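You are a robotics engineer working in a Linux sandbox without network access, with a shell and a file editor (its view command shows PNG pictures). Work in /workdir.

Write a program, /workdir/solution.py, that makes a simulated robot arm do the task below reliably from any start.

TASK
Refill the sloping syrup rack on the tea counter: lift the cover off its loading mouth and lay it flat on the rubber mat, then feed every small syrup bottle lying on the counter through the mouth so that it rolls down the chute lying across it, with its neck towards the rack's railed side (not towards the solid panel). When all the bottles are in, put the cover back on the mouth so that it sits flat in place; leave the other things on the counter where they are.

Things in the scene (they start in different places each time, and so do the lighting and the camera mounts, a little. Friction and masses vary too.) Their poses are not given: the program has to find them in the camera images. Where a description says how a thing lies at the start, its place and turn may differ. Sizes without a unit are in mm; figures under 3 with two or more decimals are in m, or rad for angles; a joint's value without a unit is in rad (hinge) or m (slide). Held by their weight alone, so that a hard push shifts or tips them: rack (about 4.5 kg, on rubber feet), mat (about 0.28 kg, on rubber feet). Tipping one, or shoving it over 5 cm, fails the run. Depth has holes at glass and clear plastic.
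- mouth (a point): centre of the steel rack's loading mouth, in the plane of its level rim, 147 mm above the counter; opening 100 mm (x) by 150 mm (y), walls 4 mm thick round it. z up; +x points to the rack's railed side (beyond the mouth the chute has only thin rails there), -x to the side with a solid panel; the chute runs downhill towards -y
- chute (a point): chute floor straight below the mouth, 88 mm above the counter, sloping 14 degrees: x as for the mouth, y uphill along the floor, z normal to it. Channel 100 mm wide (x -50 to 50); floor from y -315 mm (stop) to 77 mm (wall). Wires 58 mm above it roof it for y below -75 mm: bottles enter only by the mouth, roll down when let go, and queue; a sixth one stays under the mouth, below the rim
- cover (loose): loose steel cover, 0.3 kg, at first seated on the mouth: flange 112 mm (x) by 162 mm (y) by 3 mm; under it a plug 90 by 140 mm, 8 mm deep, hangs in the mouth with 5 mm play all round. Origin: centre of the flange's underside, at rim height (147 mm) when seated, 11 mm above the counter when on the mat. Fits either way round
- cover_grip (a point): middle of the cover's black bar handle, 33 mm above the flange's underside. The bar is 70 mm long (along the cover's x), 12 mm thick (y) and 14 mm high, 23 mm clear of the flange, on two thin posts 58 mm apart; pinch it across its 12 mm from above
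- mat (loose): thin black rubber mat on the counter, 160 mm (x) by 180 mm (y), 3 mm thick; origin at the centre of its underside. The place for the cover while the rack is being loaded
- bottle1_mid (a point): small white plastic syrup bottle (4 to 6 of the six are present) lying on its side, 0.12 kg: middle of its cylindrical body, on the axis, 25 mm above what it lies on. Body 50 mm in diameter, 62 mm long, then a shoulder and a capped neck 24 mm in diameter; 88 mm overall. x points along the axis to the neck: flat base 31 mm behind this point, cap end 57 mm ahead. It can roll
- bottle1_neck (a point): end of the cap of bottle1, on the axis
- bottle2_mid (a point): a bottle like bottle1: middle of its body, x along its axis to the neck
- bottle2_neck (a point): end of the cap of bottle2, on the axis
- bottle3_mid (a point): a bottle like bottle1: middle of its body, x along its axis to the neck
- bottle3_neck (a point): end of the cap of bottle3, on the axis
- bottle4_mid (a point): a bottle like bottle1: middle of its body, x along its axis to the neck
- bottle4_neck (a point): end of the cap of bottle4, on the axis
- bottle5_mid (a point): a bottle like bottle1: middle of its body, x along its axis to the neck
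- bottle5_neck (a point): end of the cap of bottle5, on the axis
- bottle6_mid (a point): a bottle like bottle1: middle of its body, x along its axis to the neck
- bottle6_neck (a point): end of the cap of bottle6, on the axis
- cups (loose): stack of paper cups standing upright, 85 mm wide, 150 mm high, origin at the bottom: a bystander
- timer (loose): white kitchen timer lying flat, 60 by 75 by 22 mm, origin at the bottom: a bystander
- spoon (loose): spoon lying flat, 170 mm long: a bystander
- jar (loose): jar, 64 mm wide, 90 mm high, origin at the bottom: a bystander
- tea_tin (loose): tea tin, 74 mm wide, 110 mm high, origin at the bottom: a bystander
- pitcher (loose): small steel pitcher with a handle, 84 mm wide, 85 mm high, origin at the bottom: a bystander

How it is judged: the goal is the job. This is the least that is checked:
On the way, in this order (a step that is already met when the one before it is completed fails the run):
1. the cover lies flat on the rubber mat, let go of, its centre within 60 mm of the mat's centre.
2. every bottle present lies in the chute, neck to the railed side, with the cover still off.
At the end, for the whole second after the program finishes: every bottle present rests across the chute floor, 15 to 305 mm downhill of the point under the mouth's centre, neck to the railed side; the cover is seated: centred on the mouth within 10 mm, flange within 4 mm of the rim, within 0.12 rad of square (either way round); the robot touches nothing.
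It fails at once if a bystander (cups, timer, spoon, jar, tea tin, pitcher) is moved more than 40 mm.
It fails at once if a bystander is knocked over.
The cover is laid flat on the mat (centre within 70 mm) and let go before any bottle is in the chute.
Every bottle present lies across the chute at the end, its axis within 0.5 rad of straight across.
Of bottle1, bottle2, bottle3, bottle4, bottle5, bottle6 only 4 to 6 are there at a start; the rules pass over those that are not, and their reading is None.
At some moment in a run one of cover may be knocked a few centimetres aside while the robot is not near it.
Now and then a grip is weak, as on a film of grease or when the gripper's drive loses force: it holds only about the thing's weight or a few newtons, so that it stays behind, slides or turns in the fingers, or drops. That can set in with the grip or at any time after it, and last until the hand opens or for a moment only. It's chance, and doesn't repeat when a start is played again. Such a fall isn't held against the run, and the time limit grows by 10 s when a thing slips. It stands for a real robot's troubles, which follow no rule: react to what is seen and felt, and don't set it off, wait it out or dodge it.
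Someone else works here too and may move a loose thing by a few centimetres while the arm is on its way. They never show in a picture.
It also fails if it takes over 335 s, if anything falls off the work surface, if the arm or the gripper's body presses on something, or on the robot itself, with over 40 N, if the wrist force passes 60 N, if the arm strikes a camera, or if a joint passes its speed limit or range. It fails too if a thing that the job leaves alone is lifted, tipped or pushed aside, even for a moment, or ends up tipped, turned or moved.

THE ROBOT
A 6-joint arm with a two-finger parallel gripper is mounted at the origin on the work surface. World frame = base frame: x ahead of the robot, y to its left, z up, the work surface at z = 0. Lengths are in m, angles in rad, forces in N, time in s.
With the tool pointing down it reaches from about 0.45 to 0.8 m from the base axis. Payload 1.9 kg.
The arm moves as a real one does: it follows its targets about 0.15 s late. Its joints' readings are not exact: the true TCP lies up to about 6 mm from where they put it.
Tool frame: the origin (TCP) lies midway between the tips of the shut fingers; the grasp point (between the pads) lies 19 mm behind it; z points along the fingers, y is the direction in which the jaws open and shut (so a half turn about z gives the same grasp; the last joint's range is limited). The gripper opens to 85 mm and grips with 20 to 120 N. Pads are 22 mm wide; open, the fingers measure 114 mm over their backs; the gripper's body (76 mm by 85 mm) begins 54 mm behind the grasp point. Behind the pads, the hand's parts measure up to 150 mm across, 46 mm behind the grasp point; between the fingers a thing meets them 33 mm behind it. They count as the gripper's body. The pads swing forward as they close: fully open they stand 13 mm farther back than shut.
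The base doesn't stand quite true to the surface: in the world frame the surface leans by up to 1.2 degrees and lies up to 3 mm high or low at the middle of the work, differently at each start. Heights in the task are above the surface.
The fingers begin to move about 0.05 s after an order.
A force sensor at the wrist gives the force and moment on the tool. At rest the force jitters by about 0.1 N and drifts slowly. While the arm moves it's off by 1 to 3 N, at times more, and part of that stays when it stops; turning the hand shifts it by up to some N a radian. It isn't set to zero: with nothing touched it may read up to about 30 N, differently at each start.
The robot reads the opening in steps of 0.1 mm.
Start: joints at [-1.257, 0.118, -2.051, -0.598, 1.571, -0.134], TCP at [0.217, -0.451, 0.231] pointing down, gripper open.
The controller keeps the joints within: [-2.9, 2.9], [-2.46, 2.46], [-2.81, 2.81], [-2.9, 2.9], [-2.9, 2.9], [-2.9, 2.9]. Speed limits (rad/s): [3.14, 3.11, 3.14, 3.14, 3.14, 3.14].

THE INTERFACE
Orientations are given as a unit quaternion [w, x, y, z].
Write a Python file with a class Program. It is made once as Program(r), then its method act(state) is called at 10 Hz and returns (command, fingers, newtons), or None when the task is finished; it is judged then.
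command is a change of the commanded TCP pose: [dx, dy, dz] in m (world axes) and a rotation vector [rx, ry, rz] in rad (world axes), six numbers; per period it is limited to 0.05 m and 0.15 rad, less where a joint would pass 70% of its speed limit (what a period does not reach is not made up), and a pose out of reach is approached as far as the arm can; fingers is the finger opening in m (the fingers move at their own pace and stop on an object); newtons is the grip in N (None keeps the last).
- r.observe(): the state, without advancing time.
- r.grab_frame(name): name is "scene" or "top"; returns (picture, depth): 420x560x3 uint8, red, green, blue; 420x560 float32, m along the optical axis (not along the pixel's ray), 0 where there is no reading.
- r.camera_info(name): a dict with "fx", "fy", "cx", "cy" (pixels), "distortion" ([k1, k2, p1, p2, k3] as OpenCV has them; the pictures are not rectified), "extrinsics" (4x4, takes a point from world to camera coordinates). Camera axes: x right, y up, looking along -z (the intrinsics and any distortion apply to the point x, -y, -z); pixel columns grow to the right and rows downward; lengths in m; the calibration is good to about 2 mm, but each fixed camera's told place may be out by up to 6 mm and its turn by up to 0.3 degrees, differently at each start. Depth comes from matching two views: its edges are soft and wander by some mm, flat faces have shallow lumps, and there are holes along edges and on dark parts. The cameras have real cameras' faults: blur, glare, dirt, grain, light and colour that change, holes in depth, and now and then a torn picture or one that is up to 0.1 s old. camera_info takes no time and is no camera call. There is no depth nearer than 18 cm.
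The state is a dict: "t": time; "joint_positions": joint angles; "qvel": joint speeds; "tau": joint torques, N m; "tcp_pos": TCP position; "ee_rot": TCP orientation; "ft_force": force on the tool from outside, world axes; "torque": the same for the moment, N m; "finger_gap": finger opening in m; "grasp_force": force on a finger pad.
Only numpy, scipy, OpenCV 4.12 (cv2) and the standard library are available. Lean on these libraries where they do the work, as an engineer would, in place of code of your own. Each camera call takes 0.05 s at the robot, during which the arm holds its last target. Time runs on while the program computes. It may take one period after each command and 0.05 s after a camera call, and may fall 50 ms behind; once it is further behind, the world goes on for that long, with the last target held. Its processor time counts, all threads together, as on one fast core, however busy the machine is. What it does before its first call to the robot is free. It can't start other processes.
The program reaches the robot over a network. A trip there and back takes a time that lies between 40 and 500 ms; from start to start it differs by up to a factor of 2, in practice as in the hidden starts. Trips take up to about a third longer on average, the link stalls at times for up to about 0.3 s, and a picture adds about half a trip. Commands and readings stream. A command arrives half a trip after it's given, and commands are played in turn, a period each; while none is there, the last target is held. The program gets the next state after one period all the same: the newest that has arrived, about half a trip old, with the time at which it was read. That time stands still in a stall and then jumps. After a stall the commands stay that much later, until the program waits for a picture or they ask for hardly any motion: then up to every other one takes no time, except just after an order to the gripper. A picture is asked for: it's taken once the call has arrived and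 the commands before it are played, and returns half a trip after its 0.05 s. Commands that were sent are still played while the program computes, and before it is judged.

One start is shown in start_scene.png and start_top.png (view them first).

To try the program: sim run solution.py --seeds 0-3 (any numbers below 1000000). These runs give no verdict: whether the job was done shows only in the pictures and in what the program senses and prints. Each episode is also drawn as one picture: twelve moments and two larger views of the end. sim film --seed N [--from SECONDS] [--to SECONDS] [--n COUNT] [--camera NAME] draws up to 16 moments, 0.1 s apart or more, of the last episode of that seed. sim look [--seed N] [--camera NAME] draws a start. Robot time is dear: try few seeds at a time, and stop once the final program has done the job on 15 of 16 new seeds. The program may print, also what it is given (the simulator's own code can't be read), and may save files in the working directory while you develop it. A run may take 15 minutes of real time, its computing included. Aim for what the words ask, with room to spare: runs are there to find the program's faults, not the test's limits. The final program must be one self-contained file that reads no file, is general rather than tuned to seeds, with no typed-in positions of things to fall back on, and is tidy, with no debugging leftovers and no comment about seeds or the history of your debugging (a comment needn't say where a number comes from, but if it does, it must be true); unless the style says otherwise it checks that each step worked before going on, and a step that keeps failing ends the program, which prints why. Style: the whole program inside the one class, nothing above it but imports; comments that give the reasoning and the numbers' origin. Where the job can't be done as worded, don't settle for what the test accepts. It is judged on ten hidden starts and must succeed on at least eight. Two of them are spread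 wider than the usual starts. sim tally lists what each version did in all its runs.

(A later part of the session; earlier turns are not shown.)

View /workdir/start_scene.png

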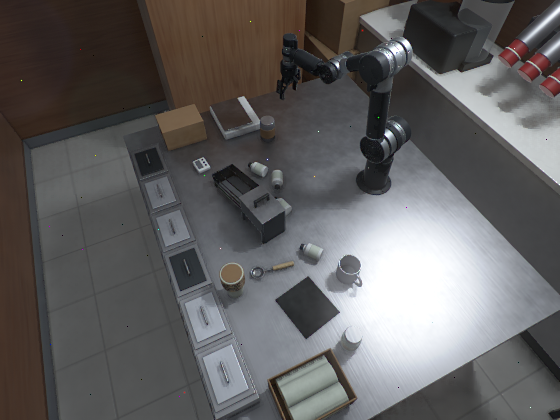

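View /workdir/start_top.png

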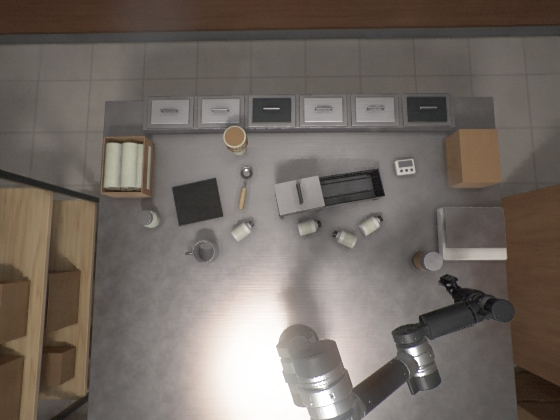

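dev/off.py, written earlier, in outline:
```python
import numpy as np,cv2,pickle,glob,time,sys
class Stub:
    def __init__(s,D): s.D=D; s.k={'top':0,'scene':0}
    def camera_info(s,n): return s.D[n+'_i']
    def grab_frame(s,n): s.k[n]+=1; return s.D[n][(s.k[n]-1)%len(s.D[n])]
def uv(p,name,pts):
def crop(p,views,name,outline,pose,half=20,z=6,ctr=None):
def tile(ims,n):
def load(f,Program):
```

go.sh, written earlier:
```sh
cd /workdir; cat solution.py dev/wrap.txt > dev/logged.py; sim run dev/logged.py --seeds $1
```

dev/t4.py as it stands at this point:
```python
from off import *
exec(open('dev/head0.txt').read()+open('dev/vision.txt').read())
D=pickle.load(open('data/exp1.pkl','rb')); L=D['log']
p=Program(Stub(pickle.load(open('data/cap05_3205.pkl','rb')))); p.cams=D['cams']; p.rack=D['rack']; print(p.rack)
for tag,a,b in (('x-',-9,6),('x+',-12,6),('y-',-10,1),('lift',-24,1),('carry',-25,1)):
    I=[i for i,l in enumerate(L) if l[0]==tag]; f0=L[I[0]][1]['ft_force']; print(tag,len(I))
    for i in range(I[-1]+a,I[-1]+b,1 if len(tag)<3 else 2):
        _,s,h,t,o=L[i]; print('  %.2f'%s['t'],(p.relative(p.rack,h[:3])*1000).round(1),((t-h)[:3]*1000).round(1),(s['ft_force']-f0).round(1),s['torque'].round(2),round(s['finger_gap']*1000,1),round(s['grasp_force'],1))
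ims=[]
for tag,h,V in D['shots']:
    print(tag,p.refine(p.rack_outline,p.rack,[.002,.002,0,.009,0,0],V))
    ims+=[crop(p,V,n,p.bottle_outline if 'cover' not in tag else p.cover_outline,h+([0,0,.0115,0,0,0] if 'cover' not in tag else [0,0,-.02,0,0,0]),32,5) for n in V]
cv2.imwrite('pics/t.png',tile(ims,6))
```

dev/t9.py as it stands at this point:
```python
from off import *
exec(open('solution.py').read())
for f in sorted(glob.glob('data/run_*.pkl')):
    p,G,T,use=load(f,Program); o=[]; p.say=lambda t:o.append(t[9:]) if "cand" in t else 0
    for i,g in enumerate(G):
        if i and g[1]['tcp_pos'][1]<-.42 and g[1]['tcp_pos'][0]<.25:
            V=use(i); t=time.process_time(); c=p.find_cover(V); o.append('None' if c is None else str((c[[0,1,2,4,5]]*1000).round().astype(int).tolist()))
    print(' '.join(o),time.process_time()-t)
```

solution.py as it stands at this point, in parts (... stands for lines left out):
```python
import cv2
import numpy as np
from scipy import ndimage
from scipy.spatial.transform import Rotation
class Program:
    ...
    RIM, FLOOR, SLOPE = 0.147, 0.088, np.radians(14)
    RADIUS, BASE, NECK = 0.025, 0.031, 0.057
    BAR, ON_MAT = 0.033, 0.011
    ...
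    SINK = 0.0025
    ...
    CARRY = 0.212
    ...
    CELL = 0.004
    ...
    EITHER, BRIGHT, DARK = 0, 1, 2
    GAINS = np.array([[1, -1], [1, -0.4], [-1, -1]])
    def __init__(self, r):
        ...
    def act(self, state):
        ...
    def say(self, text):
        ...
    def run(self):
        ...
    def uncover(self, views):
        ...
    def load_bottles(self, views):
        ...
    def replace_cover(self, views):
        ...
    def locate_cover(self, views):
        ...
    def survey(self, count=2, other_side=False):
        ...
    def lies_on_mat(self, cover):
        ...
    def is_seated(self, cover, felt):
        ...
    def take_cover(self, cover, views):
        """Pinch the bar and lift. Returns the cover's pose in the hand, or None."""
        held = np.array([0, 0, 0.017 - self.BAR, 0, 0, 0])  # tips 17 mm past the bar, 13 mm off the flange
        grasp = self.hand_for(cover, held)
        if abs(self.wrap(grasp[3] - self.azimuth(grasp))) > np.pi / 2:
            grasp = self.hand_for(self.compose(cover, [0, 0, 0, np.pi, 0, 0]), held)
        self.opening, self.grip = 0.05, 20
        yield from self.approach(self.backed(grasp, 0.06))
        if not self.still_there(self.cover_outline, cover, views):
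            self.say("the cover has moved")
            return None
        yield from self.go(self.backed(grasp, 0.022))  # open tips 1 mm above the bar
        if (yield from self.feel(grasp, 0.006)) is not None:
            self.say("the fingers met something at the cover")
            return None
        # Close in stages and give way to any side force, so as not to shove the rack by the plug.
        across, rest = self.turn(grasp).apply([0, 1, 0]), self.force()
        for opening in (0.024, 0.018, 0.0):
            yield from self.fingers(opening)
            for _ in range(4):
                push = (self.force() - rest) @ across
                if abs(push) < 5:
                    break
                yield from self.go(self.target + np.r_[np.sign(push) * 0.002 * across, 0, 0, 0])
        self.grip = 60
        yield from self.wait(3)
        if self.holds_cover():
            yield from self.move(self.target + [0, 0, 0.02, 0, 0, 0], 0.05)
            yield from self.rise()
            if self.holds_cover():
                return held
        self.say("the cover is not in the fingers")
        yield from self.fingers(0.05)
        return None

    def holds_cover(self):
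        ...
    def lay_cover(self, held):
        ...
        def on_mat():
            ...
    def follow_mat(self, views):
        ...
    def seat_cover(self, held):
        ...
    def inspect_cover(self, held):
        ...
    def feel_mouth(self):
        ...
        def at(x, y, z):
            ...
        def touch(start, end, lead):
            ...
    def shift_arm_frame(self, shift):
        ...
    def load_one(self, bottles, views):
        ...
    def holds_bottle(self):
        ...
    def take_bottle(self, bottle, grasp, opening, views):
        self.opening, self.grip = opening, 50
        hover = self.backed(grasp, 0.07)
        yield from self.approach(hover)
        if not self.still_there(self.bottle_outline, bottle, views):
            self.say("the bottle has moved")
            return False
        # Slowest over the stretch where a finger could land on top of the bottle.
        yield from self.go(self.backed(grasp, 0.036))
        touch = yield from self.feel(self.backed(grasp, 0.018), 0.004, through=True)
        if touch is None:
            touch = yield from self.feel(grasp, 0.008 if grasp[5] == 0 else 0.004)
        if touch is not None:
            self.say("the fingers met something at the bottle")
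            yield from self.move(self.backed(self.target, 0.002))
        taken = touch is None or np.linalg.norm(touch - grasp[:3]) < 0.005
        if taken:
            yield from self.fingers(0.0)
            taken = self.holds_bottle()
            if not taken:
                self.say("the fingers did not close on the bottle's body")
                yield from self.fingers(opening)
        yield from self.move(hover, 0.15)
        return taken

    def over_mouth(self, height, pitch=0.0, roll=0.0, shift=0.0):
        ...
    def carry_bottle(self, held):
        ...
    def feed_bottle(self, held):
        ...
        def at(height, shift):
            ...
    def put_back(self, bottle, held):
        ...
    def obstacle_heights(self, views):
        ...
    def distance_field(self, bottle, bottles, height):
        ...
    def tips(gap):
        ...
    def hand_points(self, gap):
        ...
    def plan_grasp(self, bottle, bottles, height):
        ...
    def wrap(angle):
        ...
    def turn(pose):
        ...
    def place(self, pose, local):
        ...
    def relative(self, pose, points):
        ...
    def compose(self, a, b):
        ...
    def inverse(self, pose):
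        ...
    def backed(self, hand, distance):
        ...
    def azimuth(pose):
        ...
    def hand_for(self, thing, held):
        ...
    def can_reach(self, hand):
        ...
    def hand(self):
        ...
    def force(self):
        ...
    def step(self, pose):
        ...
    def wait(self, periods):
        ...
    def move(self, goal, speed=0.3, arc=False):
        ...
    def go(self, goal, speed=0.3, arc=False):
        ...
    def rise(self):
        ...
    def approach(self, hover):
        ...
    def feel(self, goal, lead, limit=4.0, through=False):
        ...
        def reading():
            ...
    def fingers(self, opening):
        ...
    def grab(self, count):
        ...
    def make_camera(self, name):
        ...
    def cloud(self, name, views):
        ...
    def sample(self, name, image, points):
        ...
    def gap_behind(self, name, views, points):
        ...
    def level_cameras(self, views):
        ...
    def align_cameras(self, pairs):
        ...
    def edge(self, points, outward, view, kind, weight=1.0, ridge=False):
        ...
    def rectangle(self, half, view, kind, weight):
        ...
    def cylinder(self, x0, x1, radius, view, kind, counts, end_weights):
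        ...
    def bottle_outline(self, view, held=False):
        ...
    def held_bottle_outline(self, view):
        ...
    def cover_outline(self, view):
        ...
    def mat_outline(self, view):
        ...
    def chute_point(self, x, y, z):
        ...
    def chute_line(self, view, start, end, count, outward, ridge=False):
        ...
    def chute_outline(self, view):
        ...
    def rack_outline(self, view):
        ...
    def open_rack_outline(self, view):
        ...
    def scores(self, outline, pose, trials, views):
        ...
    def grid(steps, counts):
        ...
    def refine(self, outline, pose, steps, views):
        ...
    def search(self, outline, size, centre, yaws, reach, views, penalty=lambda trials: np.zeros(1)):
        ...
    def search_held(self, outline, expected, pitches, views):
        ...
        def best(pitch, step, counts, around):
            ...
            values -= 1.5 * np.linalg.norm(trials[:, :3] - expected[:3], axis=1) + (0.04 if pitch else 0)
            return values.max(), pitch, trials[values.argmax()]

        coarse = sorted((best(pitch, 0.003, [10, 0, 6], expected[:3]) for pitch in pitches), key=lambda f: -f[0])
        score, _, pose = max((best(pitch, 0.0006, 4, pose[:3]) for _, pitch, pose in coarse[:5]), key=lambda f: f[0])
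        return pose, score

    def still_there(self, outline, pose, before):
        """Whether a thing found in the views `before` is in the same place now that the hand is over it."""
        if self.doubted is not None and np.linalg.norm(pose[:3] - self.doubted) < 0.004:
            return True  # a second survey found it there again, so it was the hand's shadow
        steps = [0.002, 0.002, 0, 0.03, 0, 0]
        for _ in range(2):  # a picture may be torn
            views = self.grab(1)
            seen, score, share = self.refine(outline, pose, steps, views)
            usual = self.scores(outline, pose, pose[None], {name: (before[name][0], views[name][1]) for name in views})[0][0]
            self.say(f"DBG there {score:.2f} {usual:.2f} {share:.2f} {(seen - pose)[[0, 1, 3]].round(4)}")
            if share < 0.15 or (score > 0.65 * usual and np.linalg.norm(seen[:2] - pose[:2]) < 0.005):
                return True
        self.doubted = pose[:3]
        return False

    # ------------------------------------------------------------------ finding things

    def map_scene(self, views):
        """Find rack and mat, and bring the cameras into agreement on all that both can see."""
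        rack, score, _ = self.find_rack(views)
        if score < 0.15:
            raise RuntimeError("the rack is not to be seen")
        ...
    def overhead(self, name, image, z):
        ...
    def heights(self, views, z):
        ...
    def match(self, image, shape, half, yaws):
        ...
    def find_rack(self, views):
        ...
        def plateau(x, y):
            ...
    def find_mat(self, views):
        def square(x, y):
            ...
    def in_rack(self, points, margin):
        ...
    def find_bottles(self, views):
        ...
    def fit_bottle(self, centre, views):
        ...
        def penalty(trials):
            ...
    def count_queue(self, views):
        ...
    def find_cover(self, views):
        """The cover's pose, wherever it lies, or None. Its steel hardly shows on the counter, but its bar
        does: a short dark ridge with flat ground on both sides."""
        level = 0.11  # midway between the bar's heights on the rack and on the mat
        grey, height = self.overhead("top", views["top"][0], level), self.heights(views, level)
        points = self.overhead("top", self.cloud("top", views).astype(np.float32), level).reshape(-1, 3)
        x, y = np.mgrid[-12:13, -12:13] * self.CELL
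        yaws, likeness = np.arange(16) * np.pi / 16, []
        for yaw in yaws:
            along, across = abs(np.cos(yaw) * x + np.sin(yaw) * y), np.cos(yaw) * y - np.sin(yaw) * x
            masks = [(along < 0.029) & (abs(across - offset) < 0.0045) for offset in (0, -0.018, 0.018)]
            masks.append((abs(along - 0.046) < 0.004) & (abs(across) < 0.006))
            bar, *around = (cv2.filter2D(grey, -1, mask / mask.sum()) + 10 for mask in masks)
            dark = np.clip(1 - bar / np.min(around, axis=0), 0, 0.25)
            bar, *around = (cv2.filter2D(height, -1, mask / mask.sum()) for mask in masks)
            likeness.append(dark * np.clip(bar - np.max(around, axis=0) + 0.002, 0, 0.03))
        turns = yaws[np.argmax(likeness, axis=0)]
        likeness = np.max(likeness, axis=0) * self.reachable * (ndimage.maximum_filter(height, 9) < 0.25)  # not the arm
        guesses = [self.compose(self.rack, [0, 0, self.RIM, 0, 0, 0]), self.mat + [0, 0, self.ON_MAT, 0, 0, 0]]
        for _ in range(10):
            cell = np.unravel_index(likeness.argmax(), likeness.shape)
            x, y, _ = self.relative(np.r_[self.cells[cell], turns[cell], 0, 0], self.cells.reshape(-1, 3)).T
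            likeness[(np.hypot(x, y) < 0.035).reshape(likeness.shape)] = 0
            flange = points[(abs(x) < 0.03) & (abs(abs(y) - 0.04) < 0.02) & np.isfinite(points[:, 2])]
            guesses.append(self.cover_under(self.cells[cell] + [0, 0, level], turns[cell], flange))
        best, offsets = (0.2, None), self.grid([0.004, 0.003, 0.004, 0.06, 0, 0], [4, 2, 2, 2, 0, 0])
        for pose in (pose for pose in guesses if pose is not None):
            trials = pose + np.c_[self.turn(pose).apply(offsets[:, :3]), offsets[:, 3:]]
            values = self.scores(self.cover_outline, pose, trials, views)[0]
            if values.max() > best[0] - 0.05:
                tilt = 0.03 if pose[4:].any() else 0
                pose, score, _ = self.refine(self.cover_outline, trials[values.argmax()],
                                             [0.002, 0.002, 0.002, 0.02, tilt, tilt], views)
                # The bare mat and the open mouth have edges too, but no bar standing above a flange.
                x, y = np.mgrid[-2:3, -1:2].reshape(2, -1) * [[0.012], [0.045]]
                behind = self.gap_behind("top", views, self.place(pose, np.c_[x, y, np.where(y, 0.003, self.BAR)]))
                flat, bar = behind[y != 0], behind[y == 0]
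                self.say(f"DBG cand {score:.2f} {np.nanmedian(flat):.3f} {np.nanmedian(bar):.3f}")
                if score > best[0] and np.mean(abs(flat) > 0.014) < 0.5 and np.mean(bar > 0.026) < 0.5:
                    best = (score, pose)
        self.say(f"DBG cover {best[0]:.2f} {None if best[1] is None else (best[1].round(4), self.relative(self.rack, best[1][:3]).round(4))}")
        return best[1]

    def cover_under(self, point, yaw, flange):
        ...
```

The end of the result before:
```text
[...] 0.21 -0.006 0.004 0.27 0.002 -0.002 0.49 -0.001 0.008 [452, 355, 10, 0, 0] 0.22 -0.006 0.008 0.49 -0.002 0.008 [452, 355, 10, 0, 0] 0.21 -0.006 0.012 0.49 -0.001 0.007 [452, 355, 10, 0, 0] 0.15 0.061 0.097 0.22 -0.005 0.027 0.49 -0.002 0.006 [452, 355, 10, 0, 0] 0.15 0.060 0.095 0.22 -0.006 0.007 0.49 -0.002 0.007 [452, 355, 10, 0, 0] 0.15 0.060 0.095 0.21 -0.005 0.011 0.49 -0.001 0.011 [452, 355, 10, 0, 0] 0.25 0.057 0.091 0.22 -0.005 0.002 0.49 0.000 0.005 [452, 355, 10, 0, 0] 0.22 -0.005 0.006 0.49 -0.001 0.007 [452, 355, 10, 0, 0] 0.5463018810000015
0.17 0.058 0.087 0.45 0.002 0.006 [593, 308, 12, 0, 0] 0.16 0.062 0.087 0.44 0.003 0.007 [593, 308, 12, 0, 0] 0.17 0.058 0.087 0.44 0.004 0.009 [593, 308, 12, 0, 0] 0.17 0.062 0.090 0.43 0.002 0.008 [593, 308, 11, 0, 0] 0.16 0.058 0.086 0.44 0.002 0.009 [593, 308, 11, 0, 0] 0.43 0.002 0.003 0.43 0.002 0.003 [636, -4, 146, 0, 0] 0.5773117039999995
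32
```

```bash
cd /workdir; sed -i '/DBG cand/d; s/best, offsets = (0.2, None)/best, offsets = (0.27, None)/' solution.py; rm data/run_*; sh dev/go.sh 109-112 > dev/out.txt; cat > dev/f.sh <<'E'
grep -v "DBG plan 0.01\|feed True\|DBG slot\|in the chute, \|drawn" dev/out.txt | awk '/DBG there/ {if ($5>0.72*$6) next} /DBG held 0/ {if ($0 ~ / 0.00 gap 0.048/ && $5>0.33 && $0 !~ /0\.00[5-9]|0\.01/) next} {print}' | cut -c1-200
E
sh dev/f.sh
```

```text
seed 109: ran (203.89 s, 6.23 s of it while the program computed)
  peaks (forces smoothed over 0.04 s; joint_speed as a share of its limit): {'wrist_N': 18.39, 'joint_speed': 0.53}
  printed:
       0.0 s  log /workdir/data/run_5029.pkl
       0.0 s  DBG cover 0.45 (array([0.5568, 0.0805, 0.1496, 0.0613, 0.    , 0.    ]), array([0.001 , 0.0037, 0.1521]))
       0.0 s  DBG cover 0.45 (array([0.5563, 0.0799, 0.1483, 0.0613, 0.    , 0.    ]), array([0.0014, 0.0033, 0.1508]))
      16.9 s  DBG mat 0.55 [-0.     0.     0.     0.003  0.     0.   ]
      24.8 s  DBG mat 0.53 [0.001 0.    0.    0.007 0.    0.   ]
      24.8 s  DBG laid 0.49 [ 0.0015 -0.0015  0.     -0.0031  0.      0.    ]
      45.3 s  DBG mouth -0.0033 0.0049 0.0026
      48.7 s  DBG open rack [-0.0006  0.0023  0.    ] 0.001
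     106.0 s  DBG feed False -0.0279 0
     137.1 s  DBG feed False -0.0283 0
     141.7 s  DBG plan 0.0015 [ 0.461  0.051  0.016  1.147  0.    -0.45 ] [0.012 0.    0.01  0.    0.    0.   ] 0.063
     172.3 s  DBG cover 0.56 (array([0.621 , 0.3222, 0.0117, 2.9284, 0.    , 0.    ]), array([0.0841, 0.238 , 0.0142]))
     189.7 s  DBG held cover 0.35 [-0.0006  0.      0.0036  0.      0.     -0.    ] [ 0.00024 -0.00026  0.00024  0.005    0.       0.     ]
     195.8 s  DBG seat 0.0020354034131634113
     199.6 s  DBG cover 0.45 (array([0.5554, 0.08  , 0.1483, 0.0677, 0.    , 0.    ]), array([0.0011, 0.0012, 0.1508]))
     199.6 s  done
seed 110: ran (220.45 s, 9.53 s of it while the program computed)
  peaks (forces smoothed over 0.04 s; joint_speed as a share of its limit): {'wrist_N': 19.0, 'joint_speed': 0.57}; upsets: ['cover knocked at 36.8 s']
  printed:
       0.0 s  log /workdir/data/run_6761.pkl
       0.0 s  DBG cover 0.46 (array([ 0.5469, -0.0364,  0.1499,  0.1313,  0.    ,  0.    ]), array([0.0005, 0.0046, 0.1524]))
       0.0 s  DBG cover 0.46 (array([ 0.5466, -0.037 ,  0.1487,  0.1345,  0.    ,  0.    ]), array([0.0007, 0.0044, 0.1512]))
      15.8 s  DBG mat 0.47 [0.    0.001 0.    0.005 0.    0.   ]
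      22.7 s  DBG mat 0.60 [ 0.    -0.     0.    -0.005  0.     0.   ]
      22.7 s  DBG laid 0.53 [-0.0008  0.0003  0.      0.0173  0.      0.    ]
      41.5 s  DBG mouth -0.0001 0.0019 -0.0006
      44.5 s  DBG open rack [-0.0022  0.0063  0.    ] 0.007
      60.5 s  DBG held 0.33 [-0.0006 -0.      0.0072] 0.00 gap 0.0484
      60.5 s  DBG held 0.32 [-0.0006 -0.      0.0072] 0.00 gap 0.0484
      76.8 s  the bottle has moved
      95.2 s  DBG held 0.36 [-0.0054 -0.      0.0054] 0.00 gap 0.0487
      95.2 s  DBG held 0.36 [-0.0048  0.      0.0054] 0.00 gap 0.0487
     122.8 s  DBG held 0.38 [ 0.0024 -0.      0.0054] 0.00 gap 0.0484
     133.2 s  DBG plan 0.0094 [ 0.369 -0.403  0.016 -0.359  0.    -0.45 ] [-0.01  0.    0.01  0.    0.    0.  ] 0.078
     137.5 s  DBG there 0.27 0.39 0.72 [ 0.0005  0.0035 -0.0564]
     159.0 s  DBG plan 0.0094 [ 0.424  0.067  0.009  1.257  0.247 -0.155] [-0.002  0.     0.016  0.    -0.25   0.   ] 0.078
     176.0 s  DBG held 0.29 [0.0048 0.     0.0072] 0.00 gap 0.0485
     176.0 s  DBG held 0.30 [0.0048 0.     0.0072] 0.00 gap 0.0485
     193.9 s  DBG cover 0.48 (array([0.5808, 0.3481, 0.0111, 2.9124, 0.    , 0.    ]), array([0.089 , 0.375 , 0.0136]))
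     208.2 s  DBG held cover 0.29 [-0.0012  0.      0.0102 -0.      0.      0.    ] [ 0.00026 -0.00324  0.       0.0176   0.       0.     ]
     213.3 s  DBG seat 0.0019668710320909777
     216.7 s  DBG cover 0.45 (array([ 0.5437, -0.04  ,  0.1485,  0.1388,  0.    ,  0.    ]), array([-0.0004, -0.0045,  0.151 ]))
     216.7 s  done
seed 111: ran (206.57 s, 8.58 s of it while the program computed)
  peaks (forces smoothed over 0.04 s; joint_speed as a share of its limit): {'wrist_N': 28.74, 'joint_speed': 0.58}; upsets: ['cover knocked at 25.4 s']
  printed:
       0.0 s  log /workdir/data/run_5636.pkl
       0.0 s  DBG cover 0.54 (array([ 0.609 , -0.0259,  0.151 ,  0.1887,  0.    ,  0.    ]), array([0.0018, 0.0033, 0.1535]))
       0.0 s  DBG cover 0.54 (array([ 0.6092, -0.0275,  0.147 ,  0.1838,  0.    ,  0.    ]), array([0.0027, 0.0015, 0.1495]))
      16.2 s  DBG mat 0.63 [ 0.     0.001  0.    -0.005  0.     0.   ]
      23.7 s  DBG mat 0.53 [ 0.002 -0.001  0.    -0.005  0.     0.   ]
      23.7 s  DBG laid 0.58 [ 0.002  -0.0025  0.      0.009   0.      0.    ]
      43.5 s  DBG mouth 0.0004 0.0071 0.0005
      46.5 s  DBG open rack [0.0008 0.0014 0.    ] -0.007
      52.4 s  the bottle has moved
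     121.5 s  DBG there 0.34 0.49 0.87 [0.0005 0.0005 0.0225]
     147.4 s  the bottle has moved
     166.9 s  DBG held 0.52 [-0.0054  0.      0.0006] 0.00 gap 0.0481
     177.4 s  DBG cover 0.52 (array([0.5911, 0.2977, 0.0148, 0.0039, 0.    , 0.    ]), array([0.0437, 0.3231, 0.0173]))
     193.8 s  DBG held cover 0.45 [-0.0012  0.      0.0006  0.      0.      0.    ] [-0.001   -0.00124  0.00052  0.0274   0.       0.     ]
     198.8 s  DBG seat 0.0042498747983929774
     202.5 s  DBG cover 0.53 (array([ 0.6082, -0.0276,  0.1472,  0.1863,  0.    ,  0.    ]), array([0.0008, 0.0003, 0.1497]))
     202.5 s  done
seed 112: ran (255.02 s, 9.55 s of it while the program computed)
  peaks (forces smoothed over 0.04 s; joint_speed as a share of its limit): {'wrist_N': 17.77, 'joint_speed': 0.62}; upsets: ['cover knocked at 44.8 s']
  printed:
       0.0 s  log /workdir/data/run_11556.pkl
       0.0 s  DBG cover 0.43 (array([ 0.577 , -0.0496,  0.147 , -0.0502,  0.    ,  0.    ]), array([-0.002 ,  0.0029,  0.1495]))
       0.0 s  DBG cover 0.45 (array([ 0.5765, -0.0512,  0.1448, -0.0466,  0.    ,  0.    ]), array([-0.0025,  0.0023,  0.1473]))
      16.4 s  the cover was dropped
      21.8 s  DBG cover 0.45 (array([ 0.58  , -0.0576,  0.144 , -0.0394,  0.    ,  0.    ]), array([ 0.0013, -0.0039,  0.1465]))
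      21.8 s  DBG mat 0.60 [-0.001  0.     0.     0.     0.     0.   ]
      35.3 s  DBG mat 0.57 [-0.     0.     0.    -0.008  0.     0.   ]
      43.0 s  DBG mat 0.60 [0.001 0.    0.    0.007 0.    0.   ]
      43.0 s  DBG laid 0.52 [ 0.0035  0.0023  0.     -0.0117  0.      0.    ]
      63.1 s  DBG mouth -0.0075 0.0010 -0.0028
      66.1 s  DBG open rack [-0.0021  0.0016  0.    ] 0.009
     177.2 s  DBG there 0.38 0.60 0.68 [-0.0008 -0.0008  0.0564]
     177.2 s  DBG there 0.41 0.58 0.69 [-0.0015 -0.0012  0.03  ]
     225.1 s  DBG cover 0.43 (array([0.5054, 0.3887, 0.0085, 0.569 , 0.    , 0.    ]), array([-0.088 ,  0.4376,  0.011 ]))
     241.6 s  DBG held cover 0.29 [-0.0024  0.     -0.0054  0.      0.     -0.    ] [-0.00124 -0.00074 -0.00276  0.0102   0.       0.     ]
     247.5 s  DBG seat -0.004669141052152215
     250.9 s  DBG cover 0.42 (array([ 0.5777, -0.0514,  0.1443,  3.1102,  0.    ,  0.    ]), array([0.0008, 0.0005, 0.1468]))
     250.9 s  done
4 run
```

```bash
cd /workdir; grep -B3 "has moved" dev/out.txt | cut -c1-150; cat > dev/t9.py <<'E'
from off import *
exec(open('solution.py').read())
ims=[]
for f,ts in (('6761',(76.8,)),('5636',(52.4,147.4))):
    p,G,T,use=load('data/run_%s.pkl'%f,Program)
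    for t in ts:
        i=min(range(len(G)),key=lambda i:abs(G[i][1]['t']-t)); V0=use(i-1); bs=p.find_bottles(V0); V=use(i); b=min(bs,key=lambda b:np.linalg.norm(b[:2]-p.target[:2]))
        ims+=[crop(p,W,n,p.bottle_outline,b,25,5) for n in V for W in (V0,V)]
p,G,T,use=load('data/run_6761.pkl',Program)
for t in (60.5,176.):
    V=use(t); ims+=[crop(p,V,n,p.held_bottle_outline,np.r_[p.compose(p.hand(),[-.002,0,.018,0,0,0])[:3],p.rack[3],0,0],25,5) for n in V]
V=use(44.5); V=use(60.5) and V
ims+=[crop(p,V,n,p.open_rack_outline,p.rack,42,3,p.rack[:3]+[0,-.04,.14]) for n in V]
V=use(208.2); ims+=[crop(p,V,n,p.cover_outline,p.compose(p.hand(),[0,0,-.016,0,0,0]),42,3) for n in V]
cv2.imwrite('pics/t.png',tile(ims,4))
E
python3 dev/t9.py
```

View /workdir/pics/t.png

```text
      72.1 s  DBG plan 0.0120 [ 0.368 -0.274  0.007 -1.531  0.     0.   ] [-0.002  0.     0.018  0.     0.     0.   ] 0.078
      76.8 s  DBG there 0.28 0.22 0.69 [-0.0003 -0.0147 -0.0975]
      76.8 s  DBG there 0.28 0.22 0.69 [-0.0003 -0.015  -0.0939]
      76.8 s  the bottle has moved
--
      46.5 s  DBG plan 0.0120 [ 0.433 -0.329  0.007 -1.954  0.     0.   ] [-0.002  0.     0.018  0.     0.     0.   ] 0.078
      52.4 s  DBG there 0.33 0.28 0.94 [-0.0025 -0.0065  0.2136]
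      52.4 s  DBG there 0.31 0.25 0.71 [-0.004  -0.0075  0.105 ]
      52.4 s  the bottle has moved
--
     142.9 s  DBG plan 0.0102 [ 0.391 -0.454  0.016 -1.428  0.    -0.45 ] [-0.002  0.     0.01   0.     0.     0.   ] 0.078
     147.4 s  DBG there 0.36 0.31 0.54 [-0.013  -0.0047  0.1644]
     147.4 s  DBG there 0.40 0.34 0.66 [-0.0145 -0.0045  0.1644]
     147.4 s  the bottle has moved
```

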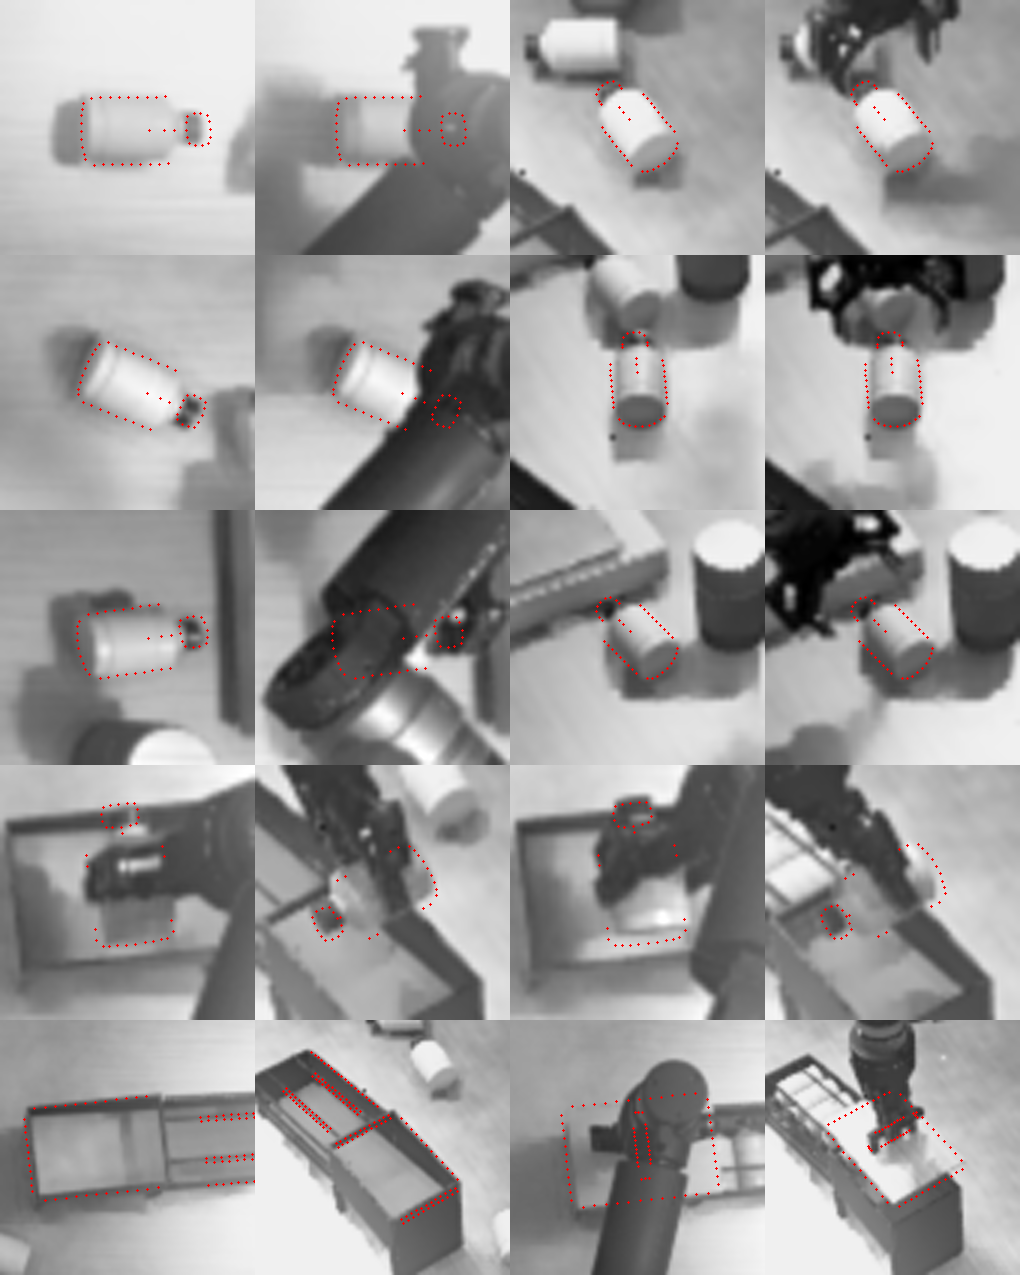

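```bash
cd /workdir; cat > dev/t14.py <<'E'
from off import *
exec(open('solution.py').read())
rng=np.random.default_rng(0); R=[]
def tests(p,o,b,V0,V,shift):
    # shift the current pictures' content by moving the cameras: the thing then appears displaced
    out=[]
    Ve={n:(V[n][0],cv2.erode(np.nan_to_num(V[n][1],nan=9),np.ones((3,3),np.uint8))) for n in V}
    q=b+np.r_[shift,0,0,0,0]
    usual,share=p.scores(o,b,b[None],{n:(V0[n][0],Ve[n][1]) for n in V})
    sc=p.scores(o,q,q+p.grid([.0015,.0015,0,0,0,0],1),Ve)[0].max(); out.append(sc/usual[0])
    num=den=0; 
    half=(.045,.06,.032) if o==p.bottle_outline else (.06,.06,.08)
    x,y=np.meshgrid(np.arange(-half[0],half[1]+.005,.003),np.arange(-half[2],half[2],.003)); L=np.c_[x.ravel(),y.ravel(),x.ravel()*0+(.005 if o==p.bottle_outline else .02)]
    cs=[]
    for n in V:
        hp=lambda g:(lambda l:cv2.GaussianBlur(l,(0,0),.7)-cv2.GaussianBlur(l,(0,0),2.5))(np.log(g+10))
        a=p.sample(n,hp(V0[n][0]),p.place(b,L)[None])[0][0]; c=p.sample(n,hp(V[n][0]),p.place(q,L)[None])[0][0]
        k=~(p.gap_behind(n,{n:(0,cv2.erode(np.nan_to_num(V[n][1],nan=9),np.ones((7,7),np.uint8)))},p.place(q,L))<-.05)
        cs.append(np.corrcoef(a[k],c[k])[0,1] if k.mean()>.3 else -1)
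    return out+[max(cs),share]
for f in sorted(glob.glob('data/run_*.pkl')):
    p,G,T,use=load(f,Program); p.say=lambda t:0
    for i,g in enumerate(G):
        if i and G[i-1][2]>1 and g[2]==1 and g[1]['finger_gap']>.049:
            V0=use(i-1) if i>1 else None; V=use(i)
            if V0 is None: V0=use(0); use(i)
            if g[1]['finger_gap']>.055: o=p.bottle_outline; b=min(p.find_bottles(V0),key=lambda b:np.linalg.norm(b[:2]-p.target[:2]))
            else: o=p.cover_outline; b=p.find_cover(V0)
            t=tests(p,o,b,V0,V,[0,0]); m=np.array([tests(p,o,b,V0,V,d*np.array([np.cos(a),np.sin(a)])) for d in (.015,.03) for a in b[3]+np.arange(8)*np.pi/4])
            R.append(t+[m[:,0].max(),np.median(m[:,0]),m[:,1].max(),o==p.bottle_outline])
np.set_printoptions(precision=2); print(np.array(R))
E
OMP_NUM_THREADS=1 python3 dev/t14.py
```

```text
[[0.99 0.97 0.58 0.62 0.3  0.39 0.  ]
 [0.94 0.96 0.58 0.64 0.32 0.39 0.  ]
 [0.87 0.97 0.78 0.46 0.24 0.49 1.  ]
 [0.9  0.9  0.55 0.55 0.27 0.39 1.  ]
 [0.86 0.98 0.64 0.39 0.08 0.47 1.  ]
 [0.97 0.99 0.56 0.58 0.3  0.39 1.  ]
 [0.76 0.97 0.49 0.5  0.22 0.76 1.  ]
 [0.98 0.99 0.56 0.49 0.12 0.61 1.  ]
 [1.01 0.98 0.68 0.77 0.18 0.48 0.  ]
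 [0.98 0.98 0.6  0.68 0.22 0.28 0.  ]
 [1.02 0.87 0.59 0.62 0.36 0.45 1.  ]
 [1.24 0.95 0.6  0.74 0.33 0.27 1.  ]
 [0.93 0.88 0.85 0.52 0.21 0.52 1.  ]
 [0.88 0.94 0.56 0.8  0.28 0.28 1.  ]
 [0.97 0.99 0.55 0.53 0.23 0.66 0.  ]
 [0.94 0.98 0.58 0.63 0.18 0.28 0.  ]
 [1.12 0.98 0.72 0.99 0.67 0.5  1.  ]
 [0.99 0.92 0.61 0.53 0.26 0.36 1.  ]
 [0.86 0.67 0.63 0.63 0.17 0.4  1.  ]
 [1.03 0.97 0.48 1.07 0.49 0.51 1.  ]
 [0.98 0.93 0.5  0.69 0.17 0.57 0.  ]
 [1.03 0.99 0.59 0.7  0.23 0.16 0.  ]
 [0.86 0.98 0.55 0.46 0.06 0.56 1.  ]
 [1.03 0.95 0.74 1.5  0.66 0.63 1.  ]
 [0.98 0.96 0.54 0.67 0.29 0.35 1.  ]
 [0.68 0.97 0.53 0.48 0.17 0.61 1.  ]
 [0.92 0.98 0.61 0.66 0.45 0.55 1.  ]
 [0.97 0.98 0.46 0.5  0.26 0.52 0.  ]]
```

```bash
cd /workdir; python3 - <<'E'
s=open('solution.py').read()
def rep(a,b):
    global s
    assert s.count(a)==1,(a,s.count(a)); s=s.replace(a,b)
a=s.index("    def still_there(");b=s.index("    # ------------------------------------------------------------------ finding")
s=s[:a]+'''    def still_there(self, pose, low, high, before):
        """Whether a thing found in the views `before` is in the same place now that the hand is
        over it, judged by the patch between the corners `low` and `high` in its own frame."""
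        if self.doubted is not None and np.linalg.norm(pose[:3] - self.doubted) < 0.004:
            return True  # a second survey found it there again, so it was the hand's shadow

        def detail(name, views):
            log = np.log(views[name][0] + 10)
            return self.sample(name, cv2.GaussianBlur(log, (0, 0), 0.7) - cv2.GaussianBlur(log, (0, 0), 2.5), patch[None])[0][0]

        x, y = np.mgrid[low[0]:high[0]:0.003, low[1]:high[1]:0.003].reshape(2, -1)
        patch = self.place(pose, np.c_[x, y, np.full(len(x), high[2])])
        for _ in range(2):  # a picture may be torn
            views, likeness = self.grab(1), []
            for name, (grey, depth) in views.items():
                nearest = cv2.erode(np.nan_to_num(depth, nan=9), np.ones((7, 7), np.uint8))  # keep off the arm's edges
                free = self.gap_behind(name, {name: (grey, nearest)}, patch) > -0.05
                if free.mean() > 0.3:
                    likeness.append(np.corrcoef(detail(name, before)[free], detail(name, views)[free])[0, 1])
            self.say(f"DBG there {np.round(likeness, 2)}")
            # In sample pictures things at rest mostly correlate over 0.87, things 15 mm away at most 0.76.
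            if max(likeness, default=1) > 0.78:
                return True
        self.doubted = pose[:3]
        return False

'''+s[b:]
rep("self.still_there(self.cover_outline, cover, views)","self.still_there(cover, (-0.06, -0.08), (0.06, 0.08, 0.02), views)")
rep("self.still_there(self.bottle_outline, bottle, views)","self.still_there(bottle, (-0.045, -0.032), (0.065, 0.032, 0.005), views)")
open('solution.py','w').write(s)
E
cat > dev/inj.txt <<'E'

_Q = Program
class Program(_Q):
    plan = None; hold = 0
    def act(self, state):
        c = _Q.act(self, state)
        if c is None or not hasattr(self, 'mat'): return c
        if self.plan is None: self.plan = list(PLAN)
        x, y, z = self.relative(self.rack, self.target[:3]); b = self.holds_bottle() and self.opening == 0; k = self.holds_cover() and self.opening == 0
        still = abs(state['qvel']).max() < .05
        cond = {'carry': b and z > .18 and abs(y) < .2 and x < -.09, 'show': b and z > .18 and abs(x + .013) < .01 and still, 'rim': b and z > .18 and -.06 < x < -.035 and abs(y) < .03,
                'cover': k and z > .18 and .15 < y < .2, 'cover_mouth': k and z > .18 and .03 < y < .07}
        if self.plan and self.hold <= -30 and cond[self.plan[0]]:
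            self.say('INJECT ' + self.plan.pop(0)); self.hold = 6; self.gap = state['finger_gap'] + .006
        self.hold -= 1
        return (c[0], self.gap, c[2]) if self.hold >= 0 else c
E
cat > dev/goi.sh <<'E'
cd /workdir; (cat solution.py dev/wrap.txt dev/inj.txt; echo "PLAN='$2'.split()") > dev/inj_$1.py; sim run dev/inj_$1.py --seeds $1
E
sed -i 's#/DBG there/ {if ($5>0.72\*$6) next}#/DBG there.*(0\\.9|1\\.)/ {next}#; s/DBG slot\\|in the chute, /DBG slot/' dev/f.sh; rm data/run_*
(sh dev/goi.sh 113 "cover carry show" > dev/o1.txt; sh dev/goi.sh 101 "cover_mouth rim rim" > dev/o2.txt); cat dev/o1.txt dev/o2.txt > dev/out.txt; sh dev/f.sh; grep drawn dev/out.txt
```

```text
seed 113: ran (238.75 s, 8.45 s of it while the program computed)
  peaks (forces smoothed over 0.04 s; joint_speed as a share of its limit): {'wrist_N': 18.87, 'joint_speed': 0.58}
  printed:
       0.0 s  log /workdir/data/run_5371.pkl
       0.0 s  DBG cover 0.43 (array([0.6296, 0.0366, 0.1485, 0.1539, 0.    , 0.    ]), array([0.0026, 0.0059, 0.151 ]))
       0.0 s  DBG cover 0.43 (array([0.6297, 0.0358, 0.1458, 0.1613, 0.    , 0.    ]), array([0.002 , 0.0052, 0.1483]))
       7.7 s  DBG there [0.88]
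      15.0 s  INJECT cover
      16.4 s  the cover was dropped
      21.7 s  DBG cover 0.46 (array([0.6593, 0.2251, 0.025 , 3.0702, 0.    , 0.    ]), array([0.0645, 0.1862, 0.0275]))
      21.7 s  DBG mat 0.47 [ 0.   -0.    0.    0.01  0.    0.  ]
      28.5 s  DBG there [0.85]
      36.6 s  DBG mat 0.57 [0.    0.    0.    0.005 0.    0.   ]
      43.7 s  DBG mat 0.58 [-0.    -0.001  0.    -0.018  0.     0.   ]
      43.7 s  DBG laid 0.52 [0.0002 0.003  0.     0.0176 0.     0.    ]
      62.8 s  DBG mouth -0.0025 0.0048 -0.0004
      66.2 s  DBG open rack [-0.0006  0.0021  0.    ] 0.001
      66.2 s  0 in the chute, 4 on the counter
      81.9 s  INJECT carry
      83.0 s  the bottle was dropped
      85.8 s  0 in the chute, 4 on the counter
      90.8 s  DBG there [0.71]
      90.8 s  DBG there [0.54 0.77]
      90.8 s  the bottle has moved
      94.7 s  0 in the chute, 4 on the counter
     108.5 s  INJECT show
     109.4 s  the bottle was dropped
     112.2 s  0 in the chute, 3 on the counter
     117.6 s  DBG there [0.84]
     132.1 s  DBG feed False -0.0014 0
     137.4 s  DBG feed False -0.0025 -0.005
     142.7 s  DBG feed False -0.0169 0.005
     147.0 s  3 in the chute, 2 on the counter
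     176.5 s  4 in the chute, 1 on the counter
     176.5 s  DBG plan 0.0096 [ 0.409  0.462  0.007 -1.721  0.    -0.15 ] [0.012 0.    0.018 0.    0.    0.   ] 0.078
     196.4 s  DBG held 0.43 [0.009  0.     0.0006] 0.00 gap 0.0482
     196.4 s  DBG held 0.45 [0.009  0.     0.0006] 0.00 gap 0.0482
     205.0 s  DBG feed False -0.0272 0
     209.3 s  5 in the chute, 0 on the counter
     209.3 s  DBG cover 0.61 (array([0.626 , 0.3347, 0.0108, 2.9804, 0.    , 0.    ]), array([0.0519, 0.2978, 0.0133]))
     225.7 s  DBG held cover 0.35 [-0.0012 -0.      0.0024  0.      0.      0.    ] [ 0.00026  0.       0.0015  -0.005    0.       0.     ]
     231.0 s  DBG seat 0.0010090595660511015
     234.7 s  DBG cover 0.40 (array([0.6296, 0.0323, 0.1446, 0.1889, 0.    , 0.    ]), array([ 0.0019, -0.0004,  0.1471]))
     234.7 s  done
1 run
seed 101: stopped at 89.84 s: the arm or the gripper's body pressed on something with over 40 N (89.84 s, 4.34 s of it while the program computed)
  peaks (forces smoothed over 0.04 s; joint_speed as a share of its limit): {'wrist_N': 23.82, 'joint_speed': 0.7}; upsets: ['cover knocked at 45.9 s']
  printed:
       0.0 s  log /workdir/data/run_9747.pkl
       0.0 s  DBG cover 0.50 (array([0.5612, 0.0903, 0.1499, 0.1513, 0.    , 0.    ]), array([-0.0004,  0.0051,  0.1524]))
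       0.0 s  DBG cover 0.50 (array([0.5605, 0.0892, 0.1466, 0.1463, 0.    , 0.    ]), array([-0.0009,  0.0044,  0.1491]))
      15.6 s  INJECT cover_mouth
      17.1 s  the cover was dropped
      22.4 s  DBG cover 0.52 (array([0.5627, 0.1012, 0.1507, 0.1305, 0.    , 0.    ]), array([0.0031, 0.0159, 0.1532]))
      22.4 s  DBG mat 0.68 [0.    0.001 0.    0.    0.    0.   ]
      36.5 s  DBG mat 0.61 [-0. -0.  0.  0.  0.  0.]
      44.0 s  DBG mat 0.60 [ 0.    -0.002  0.    -0.013  0.     0.   ]
      44.0 s  DBG laid 0.64 [-0.0003  0.0008  0.      0.0169  0.      0.    ]
      65.4 s  DBG mouth -0.0064 0.0047 -0.0019
      68.8 s  DBG open rack [-0.001   0.0017  0.    ] 0.003
      68.8 s  0 in the chute, 4 on the counter
      75.4 s  DBG there []
      84.2 s  INJECT rim
      85.2 s  DBG held 0.20 [-0.012  -0.     -0.0078] -1.35 gap 0.0519
      85.2 s  DBG held 0.20 [ 0.0246  0.     -0.0048] 1.05 gap 0.0519
      85.2 s  the bottle has shifted too far in the fingers
1 run
seed 113 drawn, picture: /workdir/pics/film_53_113.png
seed 101 drawn, picture: /workdir/pics/film_54_101.png
```

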